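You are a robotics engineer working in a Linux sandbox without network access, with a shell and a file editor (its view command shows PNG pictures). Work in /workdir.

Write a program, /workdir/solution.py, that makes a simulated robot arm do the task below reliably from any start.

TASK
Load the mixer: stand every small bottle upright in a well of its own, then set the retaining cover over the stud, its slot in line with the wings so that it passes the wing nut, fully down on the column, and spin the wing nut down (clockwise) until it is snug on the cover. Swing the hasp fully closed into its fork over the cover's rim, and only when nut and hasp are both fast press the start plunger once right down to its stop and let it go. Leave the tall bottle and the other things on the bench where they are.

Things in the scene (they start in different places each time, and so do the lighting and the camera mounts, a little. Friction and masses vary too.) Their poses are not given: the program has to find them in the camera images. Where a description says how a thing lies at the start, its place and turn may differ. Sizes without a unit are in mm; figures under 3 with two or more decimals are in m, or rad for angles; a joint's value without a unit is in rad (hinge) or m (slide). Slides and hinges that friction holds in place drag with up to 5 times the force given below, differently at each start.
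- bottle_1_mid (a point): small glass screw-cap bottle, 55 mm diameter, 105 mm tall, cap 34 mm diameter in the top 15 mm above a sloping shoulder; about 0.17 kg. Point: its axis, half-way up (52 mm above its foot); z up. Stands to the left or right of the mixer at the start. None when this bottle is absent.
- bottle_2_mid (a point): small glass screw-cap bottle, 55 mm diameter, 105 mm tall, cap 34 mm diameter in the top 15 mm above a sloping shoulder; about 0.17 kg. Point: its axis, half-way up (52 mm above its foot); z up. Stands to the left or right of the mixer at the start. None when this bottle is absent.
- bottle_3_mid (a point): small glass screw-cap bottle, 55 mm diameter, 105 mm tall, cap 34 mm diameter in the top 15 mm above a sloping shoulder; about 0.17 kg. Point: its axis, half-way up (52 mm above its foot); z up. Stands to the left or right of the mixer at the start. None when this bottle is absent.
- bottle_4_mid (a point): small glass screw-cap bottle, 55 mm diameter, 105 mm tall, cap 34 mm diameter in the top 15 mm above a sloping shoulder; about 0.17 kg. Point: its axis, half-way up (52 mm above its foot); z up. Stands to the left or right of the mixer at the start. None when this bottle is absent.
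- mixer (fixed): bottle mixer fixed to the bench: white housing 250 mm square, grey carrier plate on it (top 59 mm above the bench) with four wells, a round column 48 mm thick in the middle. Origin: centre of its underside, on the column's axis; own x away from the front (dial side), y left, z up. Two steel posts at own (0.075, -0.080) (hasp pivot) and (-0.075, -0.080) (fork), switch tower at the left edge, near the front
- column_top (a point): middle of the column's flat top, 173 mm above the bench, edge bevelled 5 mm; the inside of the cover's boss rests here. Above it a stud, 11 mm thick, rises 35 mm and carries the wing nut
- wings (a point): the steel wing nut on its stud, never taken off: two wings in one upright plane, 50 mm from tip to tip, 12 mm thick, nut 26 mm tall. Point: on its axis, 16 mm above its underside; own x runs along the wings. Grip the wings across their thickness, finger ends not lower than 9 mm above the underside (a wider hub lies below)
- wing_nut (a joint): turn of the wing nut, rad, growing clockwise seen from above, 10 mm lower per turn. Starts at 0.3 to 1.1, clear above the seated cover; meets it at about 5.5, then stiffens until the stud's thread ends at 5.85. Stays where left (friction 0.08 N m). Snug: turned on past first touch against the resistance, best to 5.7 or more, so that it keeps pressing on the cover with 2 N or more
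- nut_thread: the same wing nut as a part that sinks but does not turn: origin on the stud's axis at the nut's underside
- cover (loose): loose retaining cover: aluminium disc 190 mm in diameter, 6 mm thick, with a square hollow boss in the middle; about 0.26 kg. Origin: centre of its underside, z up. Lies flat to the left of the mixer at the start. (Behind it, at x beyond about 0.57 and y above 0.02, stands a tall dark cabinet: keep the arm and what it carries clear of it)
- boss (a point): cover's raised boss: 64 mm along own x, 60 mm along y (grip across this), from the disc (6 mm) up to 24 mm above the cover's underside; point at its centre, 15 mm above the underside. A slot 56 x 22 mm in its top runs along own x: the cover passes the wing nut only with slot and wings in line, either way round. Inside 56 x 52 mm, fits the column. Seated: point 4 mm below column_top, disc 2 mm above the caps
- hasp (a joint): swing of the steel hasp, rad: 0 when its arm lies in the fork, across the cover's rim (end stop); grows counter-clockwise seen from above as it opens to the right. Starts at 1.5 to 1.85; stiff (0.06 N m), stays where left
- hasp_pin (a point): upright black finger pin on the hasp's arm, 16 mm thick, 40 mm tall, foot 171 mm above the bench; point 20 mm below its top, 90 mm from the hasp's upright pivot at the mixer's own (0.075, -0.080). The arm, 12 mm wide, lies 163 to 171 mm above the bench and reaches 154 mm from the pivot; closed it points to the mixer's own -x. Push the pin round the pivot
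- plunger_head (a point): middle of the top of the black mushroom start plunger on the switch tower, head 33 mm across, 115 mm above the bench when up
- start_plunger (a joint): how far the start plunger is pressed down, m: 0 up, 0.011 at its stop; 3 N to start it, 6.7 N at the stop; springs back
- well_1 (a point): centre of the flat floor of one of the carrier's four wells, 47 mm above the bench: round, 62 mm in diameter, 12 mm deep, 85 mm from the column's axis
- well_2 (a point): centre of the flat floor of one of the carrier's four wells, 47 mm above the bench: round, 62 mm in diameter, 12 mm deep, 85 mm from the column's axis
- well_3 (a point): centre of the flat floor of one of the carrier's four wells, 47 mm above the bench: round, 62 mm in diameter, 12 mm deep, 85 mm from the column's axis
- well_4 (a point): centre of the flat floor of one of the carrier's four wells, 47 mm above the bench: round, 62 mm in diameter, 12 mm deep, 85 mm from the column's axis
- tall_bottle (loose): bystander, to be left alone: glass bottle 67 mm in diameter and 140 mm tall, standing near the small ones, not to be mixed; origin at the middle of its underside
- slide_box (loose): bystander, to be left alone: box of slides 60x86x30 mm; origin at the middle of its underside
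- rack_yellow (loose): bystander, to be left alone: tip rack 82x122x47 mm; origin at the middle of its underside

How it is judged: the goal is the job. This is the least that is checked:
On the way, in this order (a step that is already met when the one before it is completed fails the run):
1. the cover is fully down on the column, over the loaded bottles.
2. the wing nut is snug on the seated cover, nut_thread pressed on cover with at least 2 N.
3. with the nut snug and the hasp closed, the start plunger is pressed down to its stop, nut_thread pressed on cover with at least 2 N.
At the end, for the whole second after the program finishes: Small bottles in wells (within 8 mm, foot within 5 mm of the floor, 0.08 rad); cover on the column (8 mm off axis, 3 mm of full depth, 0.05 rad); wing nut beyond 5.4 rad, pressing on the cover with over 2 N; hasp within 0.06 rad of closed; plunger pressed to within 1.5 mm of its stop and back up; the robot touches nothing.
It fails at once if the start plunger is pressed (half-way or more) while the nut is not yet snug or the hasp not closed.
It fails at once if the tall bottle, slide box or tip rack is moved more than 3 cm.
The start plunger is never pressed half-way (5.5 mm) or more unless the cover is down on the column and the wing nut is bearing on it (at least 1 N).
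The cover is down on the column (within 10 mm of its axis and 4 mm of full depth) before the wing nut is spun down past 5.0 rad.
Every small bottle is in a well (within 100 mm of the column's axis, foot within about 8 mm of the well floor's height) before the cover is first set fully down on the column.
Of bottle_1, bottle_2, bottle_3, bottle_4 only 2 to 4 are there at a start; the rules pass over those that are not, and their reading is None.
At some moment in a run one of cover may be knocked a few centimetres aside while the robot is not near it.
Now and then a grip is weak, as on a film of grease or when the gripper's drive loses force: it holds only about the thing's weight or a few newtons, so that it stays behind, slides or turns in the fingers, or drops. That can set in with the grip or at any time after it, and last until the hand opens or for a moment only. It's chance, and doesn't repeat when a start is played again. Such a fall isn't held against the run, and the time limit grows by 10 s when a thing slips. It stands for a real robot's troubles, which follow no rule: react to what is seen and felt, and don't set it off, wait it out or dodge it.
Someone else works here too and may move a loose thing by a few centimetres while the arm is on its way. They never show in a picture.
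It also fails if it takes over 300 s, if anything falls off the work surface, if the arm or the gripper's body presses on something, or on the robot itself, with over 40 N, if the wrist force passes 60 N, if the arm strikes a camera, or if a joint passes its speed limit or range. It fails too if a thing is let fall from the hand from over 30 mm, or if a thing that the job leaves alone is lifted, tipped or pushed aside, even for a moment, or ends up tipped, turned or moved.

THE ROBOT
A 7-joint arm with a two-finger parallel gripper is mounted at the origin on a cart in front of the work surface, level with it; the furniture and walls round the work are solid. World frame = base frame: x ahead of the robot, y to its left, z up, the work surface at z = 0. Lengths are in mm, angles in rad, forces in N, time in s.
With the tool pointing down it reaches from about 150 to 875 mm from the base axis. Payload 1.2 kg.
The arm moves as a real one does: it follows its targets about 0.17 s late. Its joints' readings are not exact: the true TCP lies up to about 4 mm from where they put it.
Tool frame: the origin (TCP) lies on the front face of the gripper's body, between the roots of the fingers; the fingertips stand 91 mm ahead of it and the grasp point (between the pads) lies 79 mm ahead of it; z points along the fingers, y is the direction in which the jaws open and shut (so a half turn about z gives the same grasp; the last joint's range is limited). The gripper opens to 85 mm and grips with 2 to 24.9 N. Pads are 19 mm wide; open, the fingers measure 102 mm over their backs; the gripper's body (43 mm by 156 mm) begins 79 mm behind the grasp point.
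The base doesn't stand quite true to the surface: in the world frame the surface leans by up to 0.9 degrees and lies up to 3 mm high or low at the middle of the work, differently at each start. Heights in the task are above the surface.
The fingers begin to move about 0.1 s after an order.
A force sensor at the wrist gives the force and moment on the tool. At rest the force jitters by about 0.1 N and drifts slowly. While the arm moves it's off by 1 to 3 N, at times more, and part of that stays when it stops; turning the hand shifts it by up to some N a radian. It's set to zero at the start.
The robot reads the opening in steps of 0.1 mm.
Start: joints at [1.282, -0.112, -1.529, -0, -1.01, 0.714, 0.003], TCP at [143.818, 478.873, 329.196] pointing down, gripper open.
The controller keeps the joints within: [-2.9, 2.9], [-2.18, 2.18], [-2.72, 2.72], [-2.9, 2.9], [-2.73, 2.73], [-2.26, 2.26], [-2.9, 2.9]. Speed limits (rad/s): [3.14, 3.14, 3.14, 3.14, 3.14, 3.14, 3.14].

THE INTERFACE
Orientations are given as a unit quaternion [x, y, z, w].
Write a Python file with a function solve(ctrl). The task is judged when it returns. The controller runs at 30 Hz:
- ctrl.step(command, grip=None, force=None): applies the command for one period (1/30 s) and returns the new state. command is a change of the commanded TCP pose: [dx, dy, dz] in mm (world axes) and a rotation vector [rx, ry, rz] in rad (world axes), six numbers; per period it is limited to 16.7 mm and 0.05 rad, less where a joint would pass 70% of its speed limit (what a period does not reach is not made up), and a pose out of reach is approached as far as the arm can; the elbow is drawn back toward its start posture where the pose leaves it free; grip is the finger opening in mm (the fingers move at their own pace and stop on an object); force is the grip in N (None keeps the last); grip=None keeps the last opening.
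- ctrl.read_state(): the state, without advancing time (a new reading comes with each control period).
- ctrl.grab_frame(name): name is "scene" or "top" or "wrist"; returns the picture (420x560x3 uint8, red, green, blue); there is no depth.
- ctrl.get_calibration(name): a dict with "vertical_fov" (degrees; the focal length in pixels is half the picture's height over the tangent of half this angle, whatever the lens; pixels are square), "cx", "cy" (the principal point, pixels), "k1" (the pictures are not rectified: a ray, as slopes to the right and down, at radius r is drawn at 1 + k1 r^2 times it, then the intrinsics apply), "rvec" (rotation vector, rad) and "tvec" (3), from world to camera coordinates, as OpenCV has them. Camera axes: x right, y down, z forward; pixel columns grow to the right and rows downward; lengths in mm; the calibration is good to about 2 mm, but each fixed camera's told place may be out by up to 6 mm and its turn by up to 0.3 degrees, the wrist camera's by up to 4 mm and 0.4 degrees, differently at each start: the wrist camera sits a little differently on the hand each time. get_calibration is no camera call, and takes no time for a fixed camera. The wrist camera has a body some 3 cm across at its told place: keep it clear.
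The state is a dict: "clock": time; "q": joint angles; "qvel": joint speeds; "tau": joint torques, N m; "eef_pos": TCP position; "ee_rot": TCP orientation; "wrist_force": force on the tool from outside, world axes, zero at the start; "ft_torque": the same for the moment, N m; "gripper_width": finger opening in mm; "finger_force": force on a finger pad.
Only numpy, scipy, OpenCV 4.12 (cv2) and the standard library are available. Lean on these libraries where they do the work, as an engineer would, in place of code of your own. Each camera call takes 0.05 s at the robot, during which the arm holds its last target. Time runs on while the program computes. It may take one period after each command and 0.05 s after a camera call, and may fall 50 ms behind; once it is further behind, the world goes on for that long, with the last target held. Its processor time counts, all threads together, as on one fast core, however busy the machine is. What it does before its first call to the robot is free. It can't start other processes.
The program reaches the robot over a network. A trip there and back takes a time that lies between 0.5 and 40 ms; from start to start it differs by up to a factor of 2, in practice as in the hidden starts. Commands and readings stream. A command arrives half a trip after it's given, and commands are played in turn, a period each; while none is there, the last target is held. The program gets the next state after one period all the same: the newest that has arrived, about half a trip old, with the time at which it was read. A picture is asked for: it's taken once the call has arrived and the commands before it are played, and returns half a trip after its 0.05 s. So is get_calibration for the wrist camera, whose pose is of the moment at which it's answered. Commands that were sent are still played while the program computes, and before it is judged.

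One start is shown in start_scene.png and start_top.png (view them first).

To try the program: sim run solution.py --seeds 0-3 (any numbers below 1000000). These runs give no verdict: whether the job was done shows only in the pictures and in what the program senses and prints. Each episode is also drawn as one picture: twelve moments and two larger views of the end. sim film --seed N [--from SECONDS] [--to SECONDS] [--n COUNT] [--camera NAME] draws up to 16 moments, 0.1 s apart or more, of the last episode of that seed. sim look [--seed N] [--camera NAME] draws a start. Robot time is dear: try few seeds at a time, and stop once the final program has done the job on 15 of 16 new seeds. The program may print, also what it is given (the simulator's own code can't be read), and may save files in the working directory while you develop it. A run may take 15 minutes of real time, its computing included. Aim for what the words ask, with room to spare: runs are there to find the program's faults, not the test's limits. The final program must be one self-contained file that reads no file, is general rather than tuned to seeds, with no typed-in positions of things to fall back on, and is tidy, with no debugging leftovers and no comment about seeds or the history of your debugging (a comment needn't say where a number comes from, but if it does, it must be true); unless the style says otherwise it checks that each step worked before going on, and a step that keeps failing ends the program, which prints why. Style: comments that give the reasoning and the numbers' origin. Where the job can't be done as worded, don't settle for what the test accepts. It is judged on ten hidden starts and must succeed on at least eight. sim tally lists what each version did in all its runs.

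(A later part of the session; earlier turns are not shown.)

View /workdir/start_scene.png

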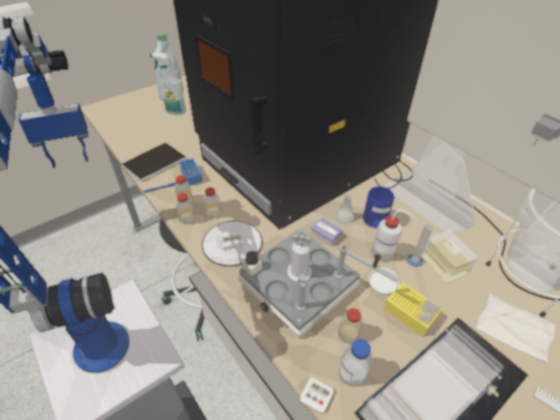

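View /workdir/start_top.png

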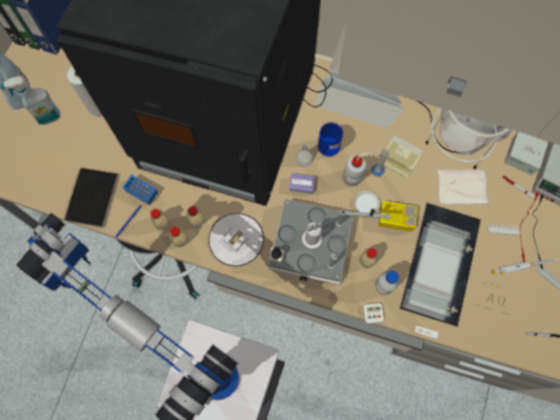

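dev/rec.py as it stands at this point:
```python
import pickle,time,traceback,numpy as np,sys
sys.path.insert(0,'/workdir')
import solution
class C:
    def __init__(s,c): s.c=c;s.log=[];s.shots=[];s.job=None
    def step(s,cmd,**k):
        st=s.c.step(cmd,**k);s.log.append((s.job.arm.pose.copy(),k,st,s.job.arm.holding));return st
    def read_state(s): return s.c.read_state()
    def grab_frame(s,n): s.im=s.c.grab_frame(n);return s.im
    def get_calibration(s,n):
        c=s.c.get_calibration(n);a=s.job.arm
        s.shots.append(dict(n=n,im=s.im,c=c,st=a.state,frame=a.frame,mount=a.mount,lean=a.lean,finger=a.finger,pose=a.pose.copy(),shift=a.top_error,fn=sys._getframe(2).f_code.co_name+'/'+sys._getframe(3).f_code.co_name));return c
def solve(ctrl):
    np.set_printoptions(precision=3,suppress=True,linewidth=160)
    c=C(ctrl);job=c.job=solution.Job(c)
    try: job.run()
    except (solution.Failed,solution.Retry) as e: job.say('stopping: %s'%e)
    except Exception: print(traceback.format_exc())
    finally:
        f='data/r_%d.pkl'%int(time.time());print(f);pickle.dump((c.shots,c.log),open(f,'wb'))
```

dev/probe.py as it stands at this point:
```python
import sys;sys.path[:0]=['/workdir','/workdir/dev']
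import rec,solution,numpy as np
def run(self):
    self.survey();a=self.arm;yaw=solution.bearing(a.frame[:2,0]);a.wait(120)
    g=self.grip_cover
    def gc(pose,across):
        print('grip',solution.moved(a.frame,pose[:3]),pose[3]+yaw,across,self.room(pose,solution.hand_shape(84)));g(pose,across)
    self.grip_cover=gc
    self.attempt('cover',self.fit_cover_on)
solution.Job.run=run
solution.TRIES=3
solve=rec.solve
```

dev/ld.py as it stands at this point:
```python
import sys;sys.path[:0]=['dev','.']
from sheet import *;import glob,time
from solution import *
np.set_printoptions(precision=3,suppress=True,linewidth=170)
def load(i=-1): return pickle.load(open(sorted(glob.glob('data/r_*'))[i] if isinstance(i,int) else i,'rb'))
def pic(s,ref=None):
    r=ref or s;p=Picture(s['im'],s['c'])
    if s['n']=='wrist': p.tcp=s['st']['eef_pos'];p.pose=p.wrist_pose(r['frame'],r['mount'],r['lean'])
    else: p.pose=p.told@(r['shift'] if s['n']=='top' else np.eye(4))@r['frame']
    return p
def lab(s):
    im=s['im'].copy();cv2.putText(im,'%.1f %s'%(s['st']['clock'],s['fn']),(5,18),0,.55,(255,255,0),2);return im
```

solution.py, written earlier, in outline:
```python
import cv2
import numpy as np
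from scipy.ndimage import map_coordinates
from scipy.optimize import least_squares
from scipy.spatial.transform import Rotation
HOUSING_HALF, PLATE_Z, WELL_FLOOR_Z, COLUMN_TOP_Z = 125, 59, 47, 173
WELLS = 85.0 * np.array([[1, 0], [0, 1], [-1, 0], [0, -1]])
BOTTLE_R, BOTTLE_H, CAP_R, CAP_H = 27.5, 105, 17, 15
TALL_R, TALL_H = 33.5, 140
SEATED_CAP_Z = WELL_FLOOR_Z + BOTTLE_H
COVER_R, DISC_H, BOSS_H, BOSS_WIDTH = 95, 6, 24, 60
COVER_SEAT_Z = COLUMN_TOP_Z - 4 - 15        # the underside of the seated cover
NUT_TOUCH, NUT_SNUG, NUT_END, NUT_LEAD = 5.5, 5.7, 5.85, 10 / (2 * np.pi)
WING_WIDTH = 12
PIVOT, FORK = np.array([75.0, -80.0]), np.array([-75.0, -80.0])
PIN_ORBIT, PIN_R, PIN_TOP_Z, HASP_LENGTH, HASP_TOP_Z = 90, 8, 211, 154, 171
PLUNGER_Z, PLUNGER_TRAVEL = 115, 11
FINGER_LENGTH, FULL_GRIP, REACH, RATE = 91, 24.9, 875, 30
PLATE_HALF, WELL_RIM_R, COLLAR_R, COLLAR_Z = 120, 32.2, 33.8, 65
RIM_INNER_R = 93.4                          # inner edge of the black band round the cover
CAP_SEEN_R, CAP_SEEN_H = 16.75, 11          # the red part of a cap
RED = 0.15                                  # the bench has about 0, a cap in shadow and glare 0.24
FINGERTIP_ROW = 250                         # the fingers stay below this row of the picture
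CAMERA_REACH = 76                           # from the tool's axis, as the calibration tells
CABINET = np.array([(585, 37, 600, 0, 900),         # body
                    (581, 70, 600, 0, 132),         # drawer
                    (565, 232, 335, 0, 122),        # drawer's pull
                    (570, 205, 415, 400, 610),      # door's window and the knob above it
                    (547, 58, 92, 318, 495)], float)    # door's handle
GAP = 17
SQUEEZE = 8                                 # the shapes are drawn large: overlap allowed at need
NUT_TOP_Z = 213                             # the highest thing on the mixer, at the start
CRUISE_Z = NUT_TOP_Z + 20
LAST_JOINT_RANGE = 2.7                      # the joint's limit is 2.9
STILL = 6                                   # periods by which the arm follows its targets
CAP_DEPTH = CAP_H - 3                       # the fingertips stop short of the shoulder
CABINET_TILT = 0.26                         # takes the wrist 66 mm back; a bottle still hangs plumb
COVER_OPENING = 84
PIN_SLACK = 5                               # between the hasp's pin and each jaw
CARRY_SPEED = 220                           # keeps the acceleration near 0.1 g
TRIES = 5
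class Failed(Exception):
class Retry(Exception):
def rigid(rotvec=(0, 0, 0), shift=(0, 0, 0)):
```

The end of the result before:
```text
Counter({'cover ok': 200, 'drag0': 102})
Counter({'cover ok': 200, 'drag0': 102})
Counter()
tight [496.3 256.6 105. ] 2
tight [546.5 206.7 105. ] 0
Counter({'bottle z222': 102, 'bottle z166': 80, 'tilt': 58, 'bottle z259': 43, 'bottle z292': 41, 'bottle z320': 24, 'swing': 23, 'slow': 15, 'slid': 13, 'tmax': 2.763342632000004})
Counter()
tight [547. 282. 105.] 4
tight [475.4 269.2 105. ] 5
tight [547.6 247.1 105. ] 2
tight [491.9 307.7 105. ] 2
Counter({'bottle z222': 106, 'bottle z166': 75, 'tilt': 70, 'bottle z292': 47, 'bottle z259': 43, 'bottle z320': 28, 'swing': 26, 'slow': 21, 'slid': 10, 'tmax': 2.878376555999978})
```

```bash
cd /workdir && md5sum solution.py && sim run solution.py --seeds 119,121
```

```text
f3ef0bd268712190219be15ea1c63bd4  solution.py
seed 119: ran (146.67 s, 2.96 s of it while the program computed)
  peaks (forces smoothed over 0.04 s; joint_speed as a share of its limit): {'wrist_N': 14.81, 'joint_speed': 0.5}; upsets: ['bottle_2 was moved 27 mm at 25.4 s', 'cover knocked at 33.2 s']
  printed:
      16.8 s  2 bottles, mixer at [ 532. -136.], hasp 1.51
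      43.0 s  bottle 1 stands in its well
      64.8 s  bottle 2 stands in its well
      79.5 s  the cover is drawn 49 mm into the open
     105.8 s  the cover is down on the column
     124.0 s  the nut is at 5.84
     138.3 s  the hasp is at -0.02 by feel and 0.01 by sight
     145.4 s  the mixer is started
seed 121: ran (115.03 s, 1.68 s of it while the program computed)
  peaks (forces smoothed over 0.04 s; joint_speed as a share of its limit): {'wrist_N': 5.13, 'joint_speed': 0.51}; upsets: ['cover knocked at 39.3 s', 'bottle_2 was moved 15 mm at 42.0 s']
  printed:
      16.9 s  2 bottles, mixer at [ 525. -148.], hasp 1.78
      36.7 s  bottle 1 stands in its well
      60.3 s  loading a bottle: the bottle does not stand upright in its well
      74.9 s  loading a bottle: the cabinet is in the way
      87.4 s  loading a bottle: the cabinet is in the way
     100.0 s  loading a bottle: the cabinet is in the way
     112.6 s  loading a bottle: the cabinet is in the way
     113.7 s  stopping: loading a bottle failed 5 times; last: the cabinet is in the way
seed 119 drawn, picture: /workdir/pics/film_55_119.png
seed 121 drawn, picture: /workdir/pics/film_55_121.png
2 run
```

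```bash
cd /workdir && cat > dev/probe.py <<'EOF'
import sys;sys.path[:0]=['/workdir','/workdir/dev']
import rec,solution,numpy as np
def run(self):
    self.survey()
    self.load_next_bottle();self.load_next_bottle()
solution.Job.run=run
solve=rec.solve
EOF
sim run dev/probe.py --seeds 121; cat > dev/c10.py <<'EOF'
from ld import *
sh,log=load()
W=[s for s in sh if s['n']=='wrist' and 'cap_in_hand' in s['fn']]
sheet([lab(s) for s in W],3)
T=log[-1][2]['clock']
for l in log:
    s=l[2]
    if T-4.6<s['clock']<T-0.8 and round(s['clock']*30)%2==0: print('%.2f'%s['clock'],l[0].round(1),s['eef_pos'].round(1),s['wrist_force'].round(1),s['ft_torque'].round(2),round(s['gripper_width'],1),round(s['finger_force'],1),l[1])
EOF
python3 dev/c10.py
```

View /workdir/pics/z.png

```text
seed 121: ran (61.99 s, 1.66 s of it while the program computed)
  peaks (forces smoothed over 0.04 s; joint_speed as a share of its limit): {'wrist_N': 5.9, 'joint_speed': 0.42}; upsets: ['cover knocked at 39.3 s', 'bottle_2 was moved 15 mm at 41.9 s']
  printed:
      16.9 s  2 bottles, mixer at [ 525. -148.], hasp 1.78
      36.7 s  bottle 1 stands in its well
      60.6 s  stopping: the bottle does not stand upright in its well
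    data/r_1799230664.pkl
seed 121 drawn, picture: /workdir/pics/film_56_121.png
1 run
55.99 [  1.2  77.8 171.1  -1.4] [523.  -70.6 265. ] [ 0.7 -0.1 -1.5] [-0.    0.01  0.01] 32.2 24.8 {}
56.06 [  1.2  77.8 171.1  -1.4] [523.2 -70.9 265.1] [ 0.6 -0.4 -1.4] [-0.05  0.    0.  ] 32.2 24.8 {}
56.12 [  1.2  77.8 171.1  -1.4] [523.3 -70.8 265.1] [ 0.4 -0.2 -1.5] [-0.04  0.01  0.01] 32.2 24.8 {}
56.19 [  1.2  77.8 171.1  -1.4] [523.4 -70.7 265.1] [ 0.5  0.2 -1.4] [-0.01 -0.    0.01] 32.2 24.8 {}
56.26 [  1.2  77.8 170.1  -1.4] [523.4 -70.8 265.1] [ 0.4 -0.3 -1.4] [-0.04  0.01  0.01] 32.2 24.8 {}
56.33 [  1.2  77.8 169.1  -1.4] [523.5 -70.7 265.1] [ 0.5  0.1 -1.6] [-0.02  0.01  0.01] 32.2 24.8 {}
56.39 [  1.2  77.8 168.1  -1.4] [523.7 -70.8 265. ] [ 0.6  0.1 -1.4] [-0.04  0.01  0.01] 32.2 24.8 {}
56.46 [  1.2  77.8 167.1  -1.4] [524.  -70.8 264.8] [ 0.4 -0.  -1.6] [-0.02  0.    0.02] 32.2 24.8 {}
56.52 [  1.2  77.8 166.1  -1.4] [524.3 -70.8 264.7] [ 0.3 -0.2 -1.7] [-0.04  0.02 -0.  ] 32.2 24.8 {}
56.59 [  1.2  77.8 165.1  -1.4] [524.8 -70.9 264.2] [ 0.4  0.2 -1.1] [-0.02  0.    0.01] 32.2 24.8 {}
56.66 [  1.2  77.8 164.1  -1.4] [525.1 -71.  262.9] [ 0.5 -0.1 -1.4] [-0.03 -0.    0.01] 32.2 24.8 {}
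56.73 [  1.2  77.8 163.1  -1.4] [525.1 -70.9 261.3] [ 0.6  0.1 -1.1] [-0.04 -0.    0.01] 32.2 24.8 {}
56.79 [  1.2  77.8 162.1  -1.4] [524.6 -70.9 259.8] [ 0.6 -0.6 -1.3] [-0.03  0.01  0.01] 32.2 24.8 {}
56.86 [  1.2  77.8 161.1  -1.4] [524.1 -70.8 258.3] [ 0.6 -0.1 -0.7] [-0.03  0.    0.02] 32.2 24.8 {}
56.92 [  1.2  77.8 160.1  -1.4] [523.7 -70.8 257.1] [ 0.9 -0.3 -1.1] [-0.04  0.01  0.02] 32.2 24.8 {}
56.99 [  1.2  77.8 159.1  -1.4] [523.5 -70.7 255.9] [ 0.8 -0.  -1.4] [-0.03  0.    0.  ] 32.2 24.8 {}
57.06 [  1.2  77.8 158.1  -1.4] [523.4 -70.7 254.8] [ 0.7  0.2 -0.9] [-0.04  0.    0.  ] 32.2 24.8 {}
57.12 [  1.2  77.8 157.1  -1.4] [523.5 -70.7 253.7] [ 0.   0.3 -0.9] [-0.04 -0.01  0.01] 32.2 24.8 {}
57.19 [  1.2  77.8 156.1  -1.4] [523.5 -70.7 252.7] [ 0.5 -0.  -1. ] [-0.04  0.    0.01] 32.2 24.8 {}
57.26 [  1.2  77.8 155.1  -1.4] [523.5 -70.7 251.6] [ 1.1  0.3 -1.8] [-0.03  0.01  0.01] 32.2 24.8 {}
57.33 [  1.2  77.8 154.1  -1.4] [523.5 -70.7 250.6] [ 1.   0.8 -1.5] [-0.03 -0.    0.02] 32.2 24.8 {}
57.39 [  1.2  77.8 153.1  -1.4] [523.5 -70.7 249.6] [ 0.6 -0.4 -0.8] [-0.04  0.    0.01] 32.2 24.8 {}
57.46 [  1.2  77.8 152.1  -1.4] [523.5 -70.7 248.6] [ 0.2  0.  -0.7] [-0.04 -0.    0.01] 32.2 24.8 {}
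57.52 [  1.2  77.8 151.1  -1.4] [523.5 -70.7 247.6] [ 0.5 -0.4 -1.4] [-0.03 -0.    0.  ] 32.2 24.8 {}
57.59 [  1.2  77.8 150.1  -1.4] [523.5 -70.7 246.6] [ 0.2  0.1 -1.3] [-0.04 -0.    0.01] 32.2 24.8 {}
57.66 [  1.2  77.8 149.1  -1.4] [523.6 -70.7 245.6] [ 0.3 -0.1 -1.7] [-0.04 -0.    0.02] 32.2 24.8 {}
57.73 [  1.2  77.8 148.1  -1.4] [523.5 -70.6 244.8] [0.4 0.5 0.9] [ 0.05 -0.01  0.01] 32.2 24.9 {}
57.79 [  1.2  77.8 147.1  -1.4] [523.7 -70.6 244.7] [-0.2  0.5  3.3] [ 0.06  0.11 -0.05] 32.2 24.9 {}
57.86 [  1.3  77.9 149.2  -1.4] [523.9 -70.5 244.6] [-0.2  1.   5. ] [ 0.13  0.24 -0.  ] 32.2 25.0 {}
57.92 [  1.3  78.  151.3  -1.4] [523.9 -70.5 244.5] [-0.4  1.4  5.6] [ 0.13  0.28 -0.  ] 32.2 25.0 {}
57.99 [  1.3  78.1 152.3  -1.4] [523.9 -70.5 244.5] [-0.3  1.3  5.5] [ 0.13  0.28 -0.01] 32.2 25.0 {}
58.06 [  1.3  78.1 152.3  -1.4] [523.9 -70.5 244.5] [-0.1  1.2  4.7] [ 0.14  0.21 -0.01] 32.2 25.0 {}
58.12 [  1.3  78.1 152.3  -1.4] [523.8 -70.5 244.5] [0.4 1.  4.5] [0.14 0.09 0.01] 32.2 25.0 {}
58.19 [  1.3  78.1 152.3  -1.4] [523.8 -70.5 244.5] [0.7 1.1 4.3] [ 0.14 -0.01  0.01] 32.2 25.0 {}
58.26 [  1.3  78.1 152.3  -1.4] [523.7 -70.5 244.5] [0.7 1.2 4.1] [ 0.13 -0.02  0.02] 32.2 25.0 {}
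58.40 [  1.3  78.1 152.3  -1.4] [523.6 -70.6 244.4] [-0.1  0.3  0.5] [ 0.04 -0.03  0.  ] 33.0 1.9 {'grip': np.float64(30.249999999999993), 'force': 2}
58.47 [  1.3  78.1 152.3  -1.4] [522.7 -70.8 244.2] [-0.1 -1.1 -0.7] [-0.07  0.01  0.01] 33.0 2.0 {}
58.53 [  1.3  78.1 152.3  -1.4] [522.8 -70.8 244.2] [ 0.6 -0.3 -1. ] [-0.05  0.    0.01] 33.0 2.0 {}
58.60 [  1.3  78.1 152.3  -1.4] [522.8 -70.8 244.3] [ 0.2 -0.  -0.7] [-0.04 -0.02  0.01] 33.0 2.0 {}
58.67 [  1.3  78.1 152.3  -1.4] [522.6 -70.8 244.4] [ 0.4 -0.1 -0.9] [-0.06 -0.    0.  ] 33.0 2.0 {}
58.73 [  1.3  78.1 152.3  -1.4] [522.7 -70.8 244.6] [-0.  -0.  -0.8] [-0.04  0.    0.  ] 33.0 2.0 {'grip': np.float64(36.99999999999999), 'force': 2}
58.80 [  1.3  78.1 152.3  -1.4] [522.9 -70.8 245. ] [ 0.3  0.2 -1. ] [-0.03 -0.01  0.01] 33.0 2.0 {}
58.87 [  1.3  78.1 152.3  -1.4] [523.3 -70.8 245.7] [ 0.6 -0.1  0.4] [ 0.01 -0.02  0.02] 35.5 0.1 {}
58.93 [  1.3  78.1 152.3  -1.4] [523.8 -70.9 246.3] [ 1.  -0.2 -0.1] [-0.02 -0.    0.01] 36.6 0.0 {}
59.00 [  1.3  78.1 152.3  -1.4] [523.4 -70.9 246.3] [ 0.5 -0.  -0.1] [-0.03  0.01  0.02] 36.9 0.0 {}
59.07 [  1.3  78.1 152.3  -1.4] [523.3 -70.9 246.3] [ 0.7 -0.   0.1] [-0.03  0.01  0.01] 37.0 0.0 {}
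59.13 [  1.3  78.1 152.3  -1.4] [523.4 -70.8 246.3] [0.6 0.  0.4] [-0.03  0.    0.01] 37.0 0.0 {'grip': 60, 'force': 24.9}
59.20 [  1.3  78.1 152.3  -1.4] [523.4 -70.8 246.3] [ 0.6 -0.2  0.2] [-0.03  0.01  0.02] 37.0 0.0 {}
59.27 [  1.3  78.1 152.3  -1.4] [523.4 -70.8 246.3] [ 0.5 -0.2  0.3] [-0.03  0.    0.01] 40.6 0.0 {}
59.33 [  1.3  78.1 152.3  -1.4] [523.4 -70.7 246.3] [ 0.5 -0.2  0.3] [-0.03  0.    0.01] 48.0 0.0 {}
59.40 [  1.3  78.1 152.3  -1.4] [523.4 -70.7 246.3] [ 0.4 -0.4  0.5] [-0.03 -0.   -0.  ] 55.9 0.0 {}
59.47 [  1.3  78.1 152.3  -1.4] [523.4 -70.7 246.3] [ 0.4 -0.2  0.4] [-0.03  0.    0.01] 58.9 0.0 {}
59.53 [  1.3  78.1 152.3  -1.4] [523.4 -70.7 246.3] [ 0.5 -0.4  0.3] [-0.04  0.    0.01] 59.7 0.0 {}
59.60 [  1.3  78.1 152.3  -1.4] [523.4 -70.6 246.3] [ 0.3 -0.1  0.3] [-0.03  0.    0.01] 60.0 0.0 {}
59.67 [  1.3  78.1 152.3  -1.4] [523.4 -70.6 246.3] [ 0.4 -0.1  0.3] [-0.03  0.    0.01] 60.0 0.0 {}
59.73 [  1.3  78.1 152.5  -1.4] [523.4 -70.5 246.3] [ 0.5 -0.2  0.2] [-0.03  0.    0.01] 60.0 0.0 {}
```

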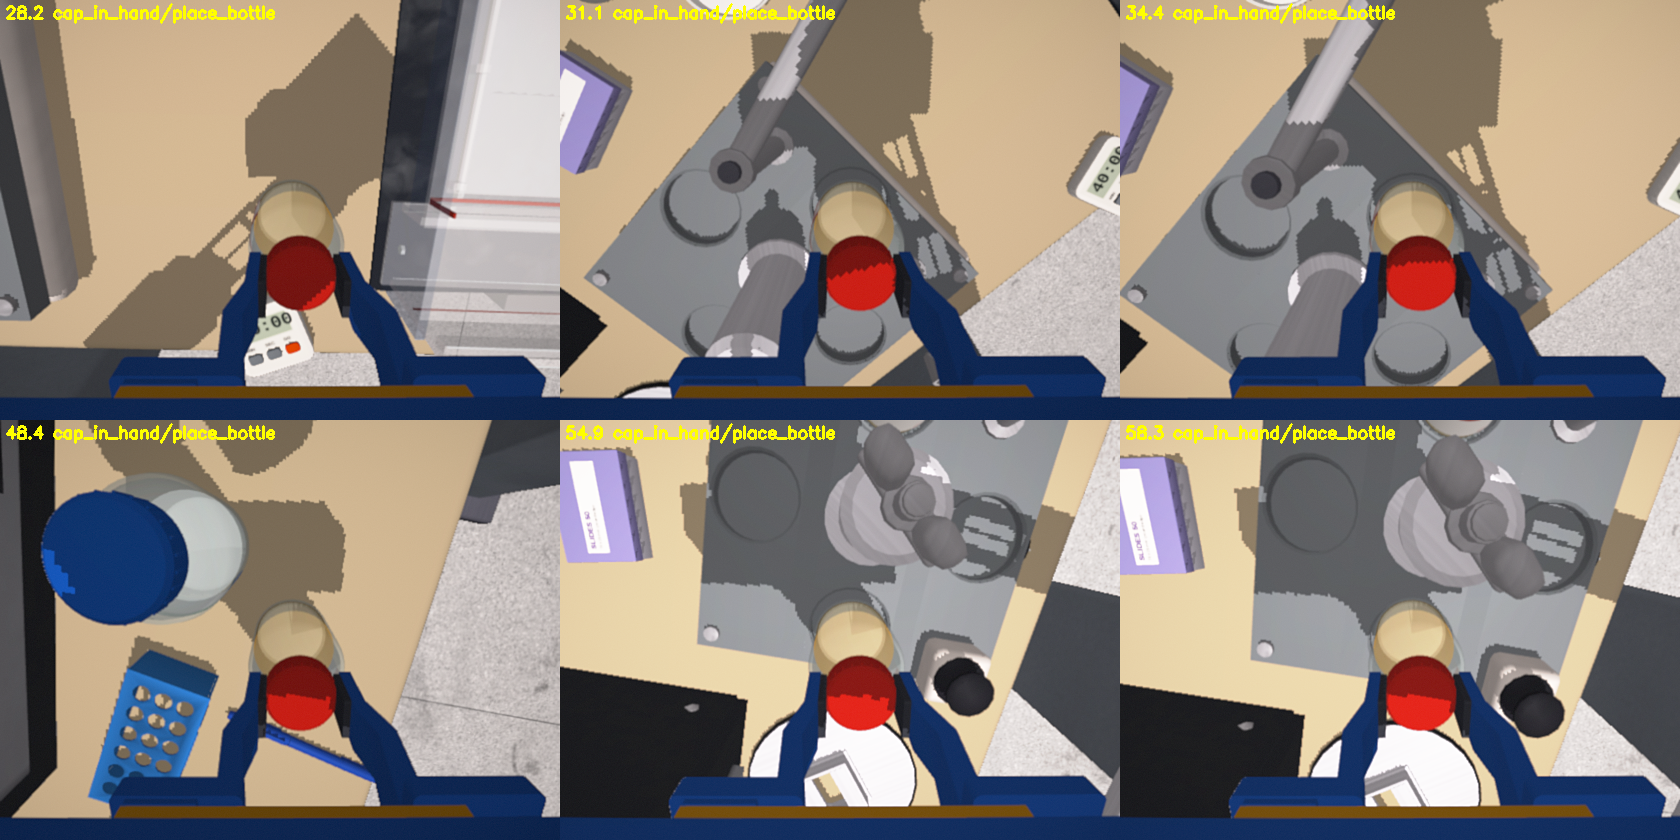

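```bash
cd /workdir && cat > dev/c11.py <<'EOF'
from ld import *
for f in sorted(glob.glob('data/r_*'))[4:]:
    sh,log=load(f);A=[];B=[]
    for s in sh:
        if s['n']!='wrist': continue
        p=pic(s);h=s['pose']
        if 'cap_in_hand' in s['fn']:
            R=Rotation.from_quat(s['st']['ee_rot']).as_matrix()
            t=moved(np.linalg.inv(s['frame']),s['st']['eef_pos']+s['finger']*R[:,2])
            c=fit_cap(p,t+(0,0,10),15);A.append(None if c is None else moved(rigid((0,0,-h[3])),c-t).round(1)[[0,2]].tolist())
        elif s['fn'].startswith('reach_bottle') and h[2]<150:
            c=fit_cap(p,np.r_[h[:2],105],60);B.append(None if c is None else round(c[2],1))
    print(f[-9:],'hover z',np.array(B,float),'\n    ',A)
EOF
python3 dev/c11.py
```

```text
20414.pkl hover z [] 
     [[2.3, 12.3], [2.2, 12.2], [1.0, 12.0], [2.4, 13.1], [2.0, 12.6], [-2.0, 13.1], [-1.9, 11.3], [-1.8, 11.3], [-2.3, 10.6]]
20648.pkl hover z [] 
     [[0.4, 11.8], [0.3, 11.8], [-0.0, 11.8], [-0.4, 10.6], [-0.3, 10.8], [-1.0, 11.5], [-0.7, 11.5], [-0.8, 11.4], [-0.9, 11.0]]
21077.pkl hover z [] 
     [[-0.5, 11.4], [-0.5, 11.1], [-0.6, 11.0], [-0.5, 10.4], [-0.4, 10.4], [-0.1, 11.0], [-0.4, 10.4], [0.0, 10.9], [-0.2, 10.8]]
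21181.pkl hover z [] 
     [[-0.5, 11.2]]
21359.pkl hover z [102.2 101.7 103.1 102.  102.2] 
     [[0.6, 12.7], [1.0, 13.4], [0.3, 13.4], [0.5, 13.7], [1.2, 13.4], [1.4, 14.0], [1.4, 14.0]]
21497.pkl hover z [103.2 103. ] 
     []
21657.pkl hover z [103.3 103.1 102.5] 
     [[1.0, 13.0], [1.1, 13.6], [1.1, 13.5]]
21836.pkl hover z [102.8 103.9] 
     [[-0.9, 10.4], [-0.5, 12.8], [0.4, 14.1], [0.9, 14.4], [-0.4, 12.4], [-0.5, 12.2]]
21859.pkl hover z [101.8 105.3 106. ] 
     [[0.7, 13.0], [0.2, 13.1], [0.3, 13.5], [-0.5, 12.0], [-0.2, 12.6], [-0.3, 12.0], [0.5, 13.3], [0.1, 13.1], [0.5, 13.6]]
21863.pkl hover z [103.4 103.6 106. ] 
     [[-0.8, 10.5], [-1.2, 9.9], [-0.5, 11.6], [-0.5, 11.9], [-0.4, 11.3], [-0.9, 10.9], [-1.2, 10.7]]
21888.pkl hover z [102.6 102.5 104.9 105. ] 
     [[-0.2, 11.6], [-0.8, 11.9], [-1.1, 11.5], [-0.8, 11.7], [-0.2, 12.2], [-0.3, 12.3], [0.2, 12.5], [-0.2, 12.0], [-0.2, 12.0], [3.3, 17.9], [-0.3, 12.7], [-0.1, 13.1]]
21957.pkl hover z [103.9 103.6] 
     [[-0.6, 10.5], [-0.9, 10.7], [-0.9, 10.9], [-0.2, 11.1], [-0.6, 11.7], [-0.3, 12.0]]
22909.pkl hover z [] 
     []
28309.pkl hover z [103.2 112.8] 
     [[-1.5, 10.1], [-1.0, 11.4], [-0.9, 11.8], [-0.5, 12.0], [0.1, 12.2], [0.7, 12.5]]
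30664.pkl hover z [103.8 104.6 104.9] 
     [[0.0, 11.5], [-0.7, 11.7], [-0.6, 11.9], [7.1, 23.7], [-0.6, 11.7], [-0.1, 12.6]]
```

```bash
cd /workdir && cat > dev/c12.py <<'EOF'
from ld import *
import solution as S
F=sorted(glob.glob('data/r_*'))
def shots(f,k): return [s for s in load(f)[0] if s['n']=='wrist' and (k in s['fn'] if k=='cap_in_hand' else s['fn'].startswith(k) and s['pose'][2]<150)]
cases=[(shots(F[-1],'cap_in_hand')[3],1),(shots([f for f in F if '21888' in f][0],'cap_in_hand')[9],1),(shots(F[-2],'reach_bottle')[1],0),(shots(F[-1],'cap_in_hand')[4],1)]
rows=[[],[],[]]
fe=S.fit_edges
for s,inh in cases:
    p=pic(s);h=s['pose'];rec=[]
    def spy(layers,outline,*a):
        r=fe(layers,outline,*a);rec.append((layers[0],outline(np.array(a[0],float),0)[0],outline(r[0],0)[0]));print('  ',np.array(a[0]).round(1),r[0].round(1),round(r[1],2));return r
    S.fit_edges=spy;print(h)
    S.fit_cap(p,h[:3]+(0,0,10) if inh else np.r_[h[:2],105],15 if inh else 60)
    o=(rec[1][2].mean(0)-60).astype(int)
    for row,(img,pts) in zip(rows,((s['im'],None),(np.clip(rec[0][0]*300+50,0,255),rec[0]),(np.clip(rec[1][0]*2+60,0,255),rec[1]))):
        im=cv2.resize(img.astype(np.uint8)[o[1]:o[1]+120,o[0]:o[0]+120],None,fx=3.5,fy=3.5,interpolation=cv2.INTER_NEAREST)
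        if im.ndim==2: im=np.dstack([im]*3)
        if pts:
            for P,c in ((pts[1],(0,0,255)),(pts[2],(255,0,0))):
                for q in P: cv2.circle(im,tuple(((q-o+.5)*3.5).astype(int)),2,c,-1)
        row.append(im)
sheet(sum(rows,[]),4)
EOF
python3 dev/c12.py
```

View /workdir/pics/z.png

```text
[-77.628 547.654  92.882  -1.4  ]
   [-79.1 549.2 102.9  11. ] [-73.8 541.1 117.3   3.2] 0.6
   [-73.8 541.1 117.3   3.2] [-73.9 541.1 116.8   3.8] 0.58
[-157.717  528.732   92.956   -1.4  ]
   [-159.2  530.2  103.    11. ] [-156.3  525.6  111.1    6.5] 0.67
   [-156.3  525.6  111.1    6.5] [-157.7  528.7  105.9   10.7] 0.89
[-27.925 558.866 136.93    2.8  ]
   [-21.9 557.4 105.   11. ] [-28.2 559.  112.1  11.4] 1.0
   [-28.2 559.  112.1  11.4] [-28.6 559.1 112.8  11.7] 1.0
[  0.   85.  166.   -1.4]
   [ -1.5  86.5 176.   11. ] [  1.1  83.  181.5   7.7] 0.83
   [  1.1  83.  181.5   7.7] [  0.2  85.  178.5  11. ] 0.9
```

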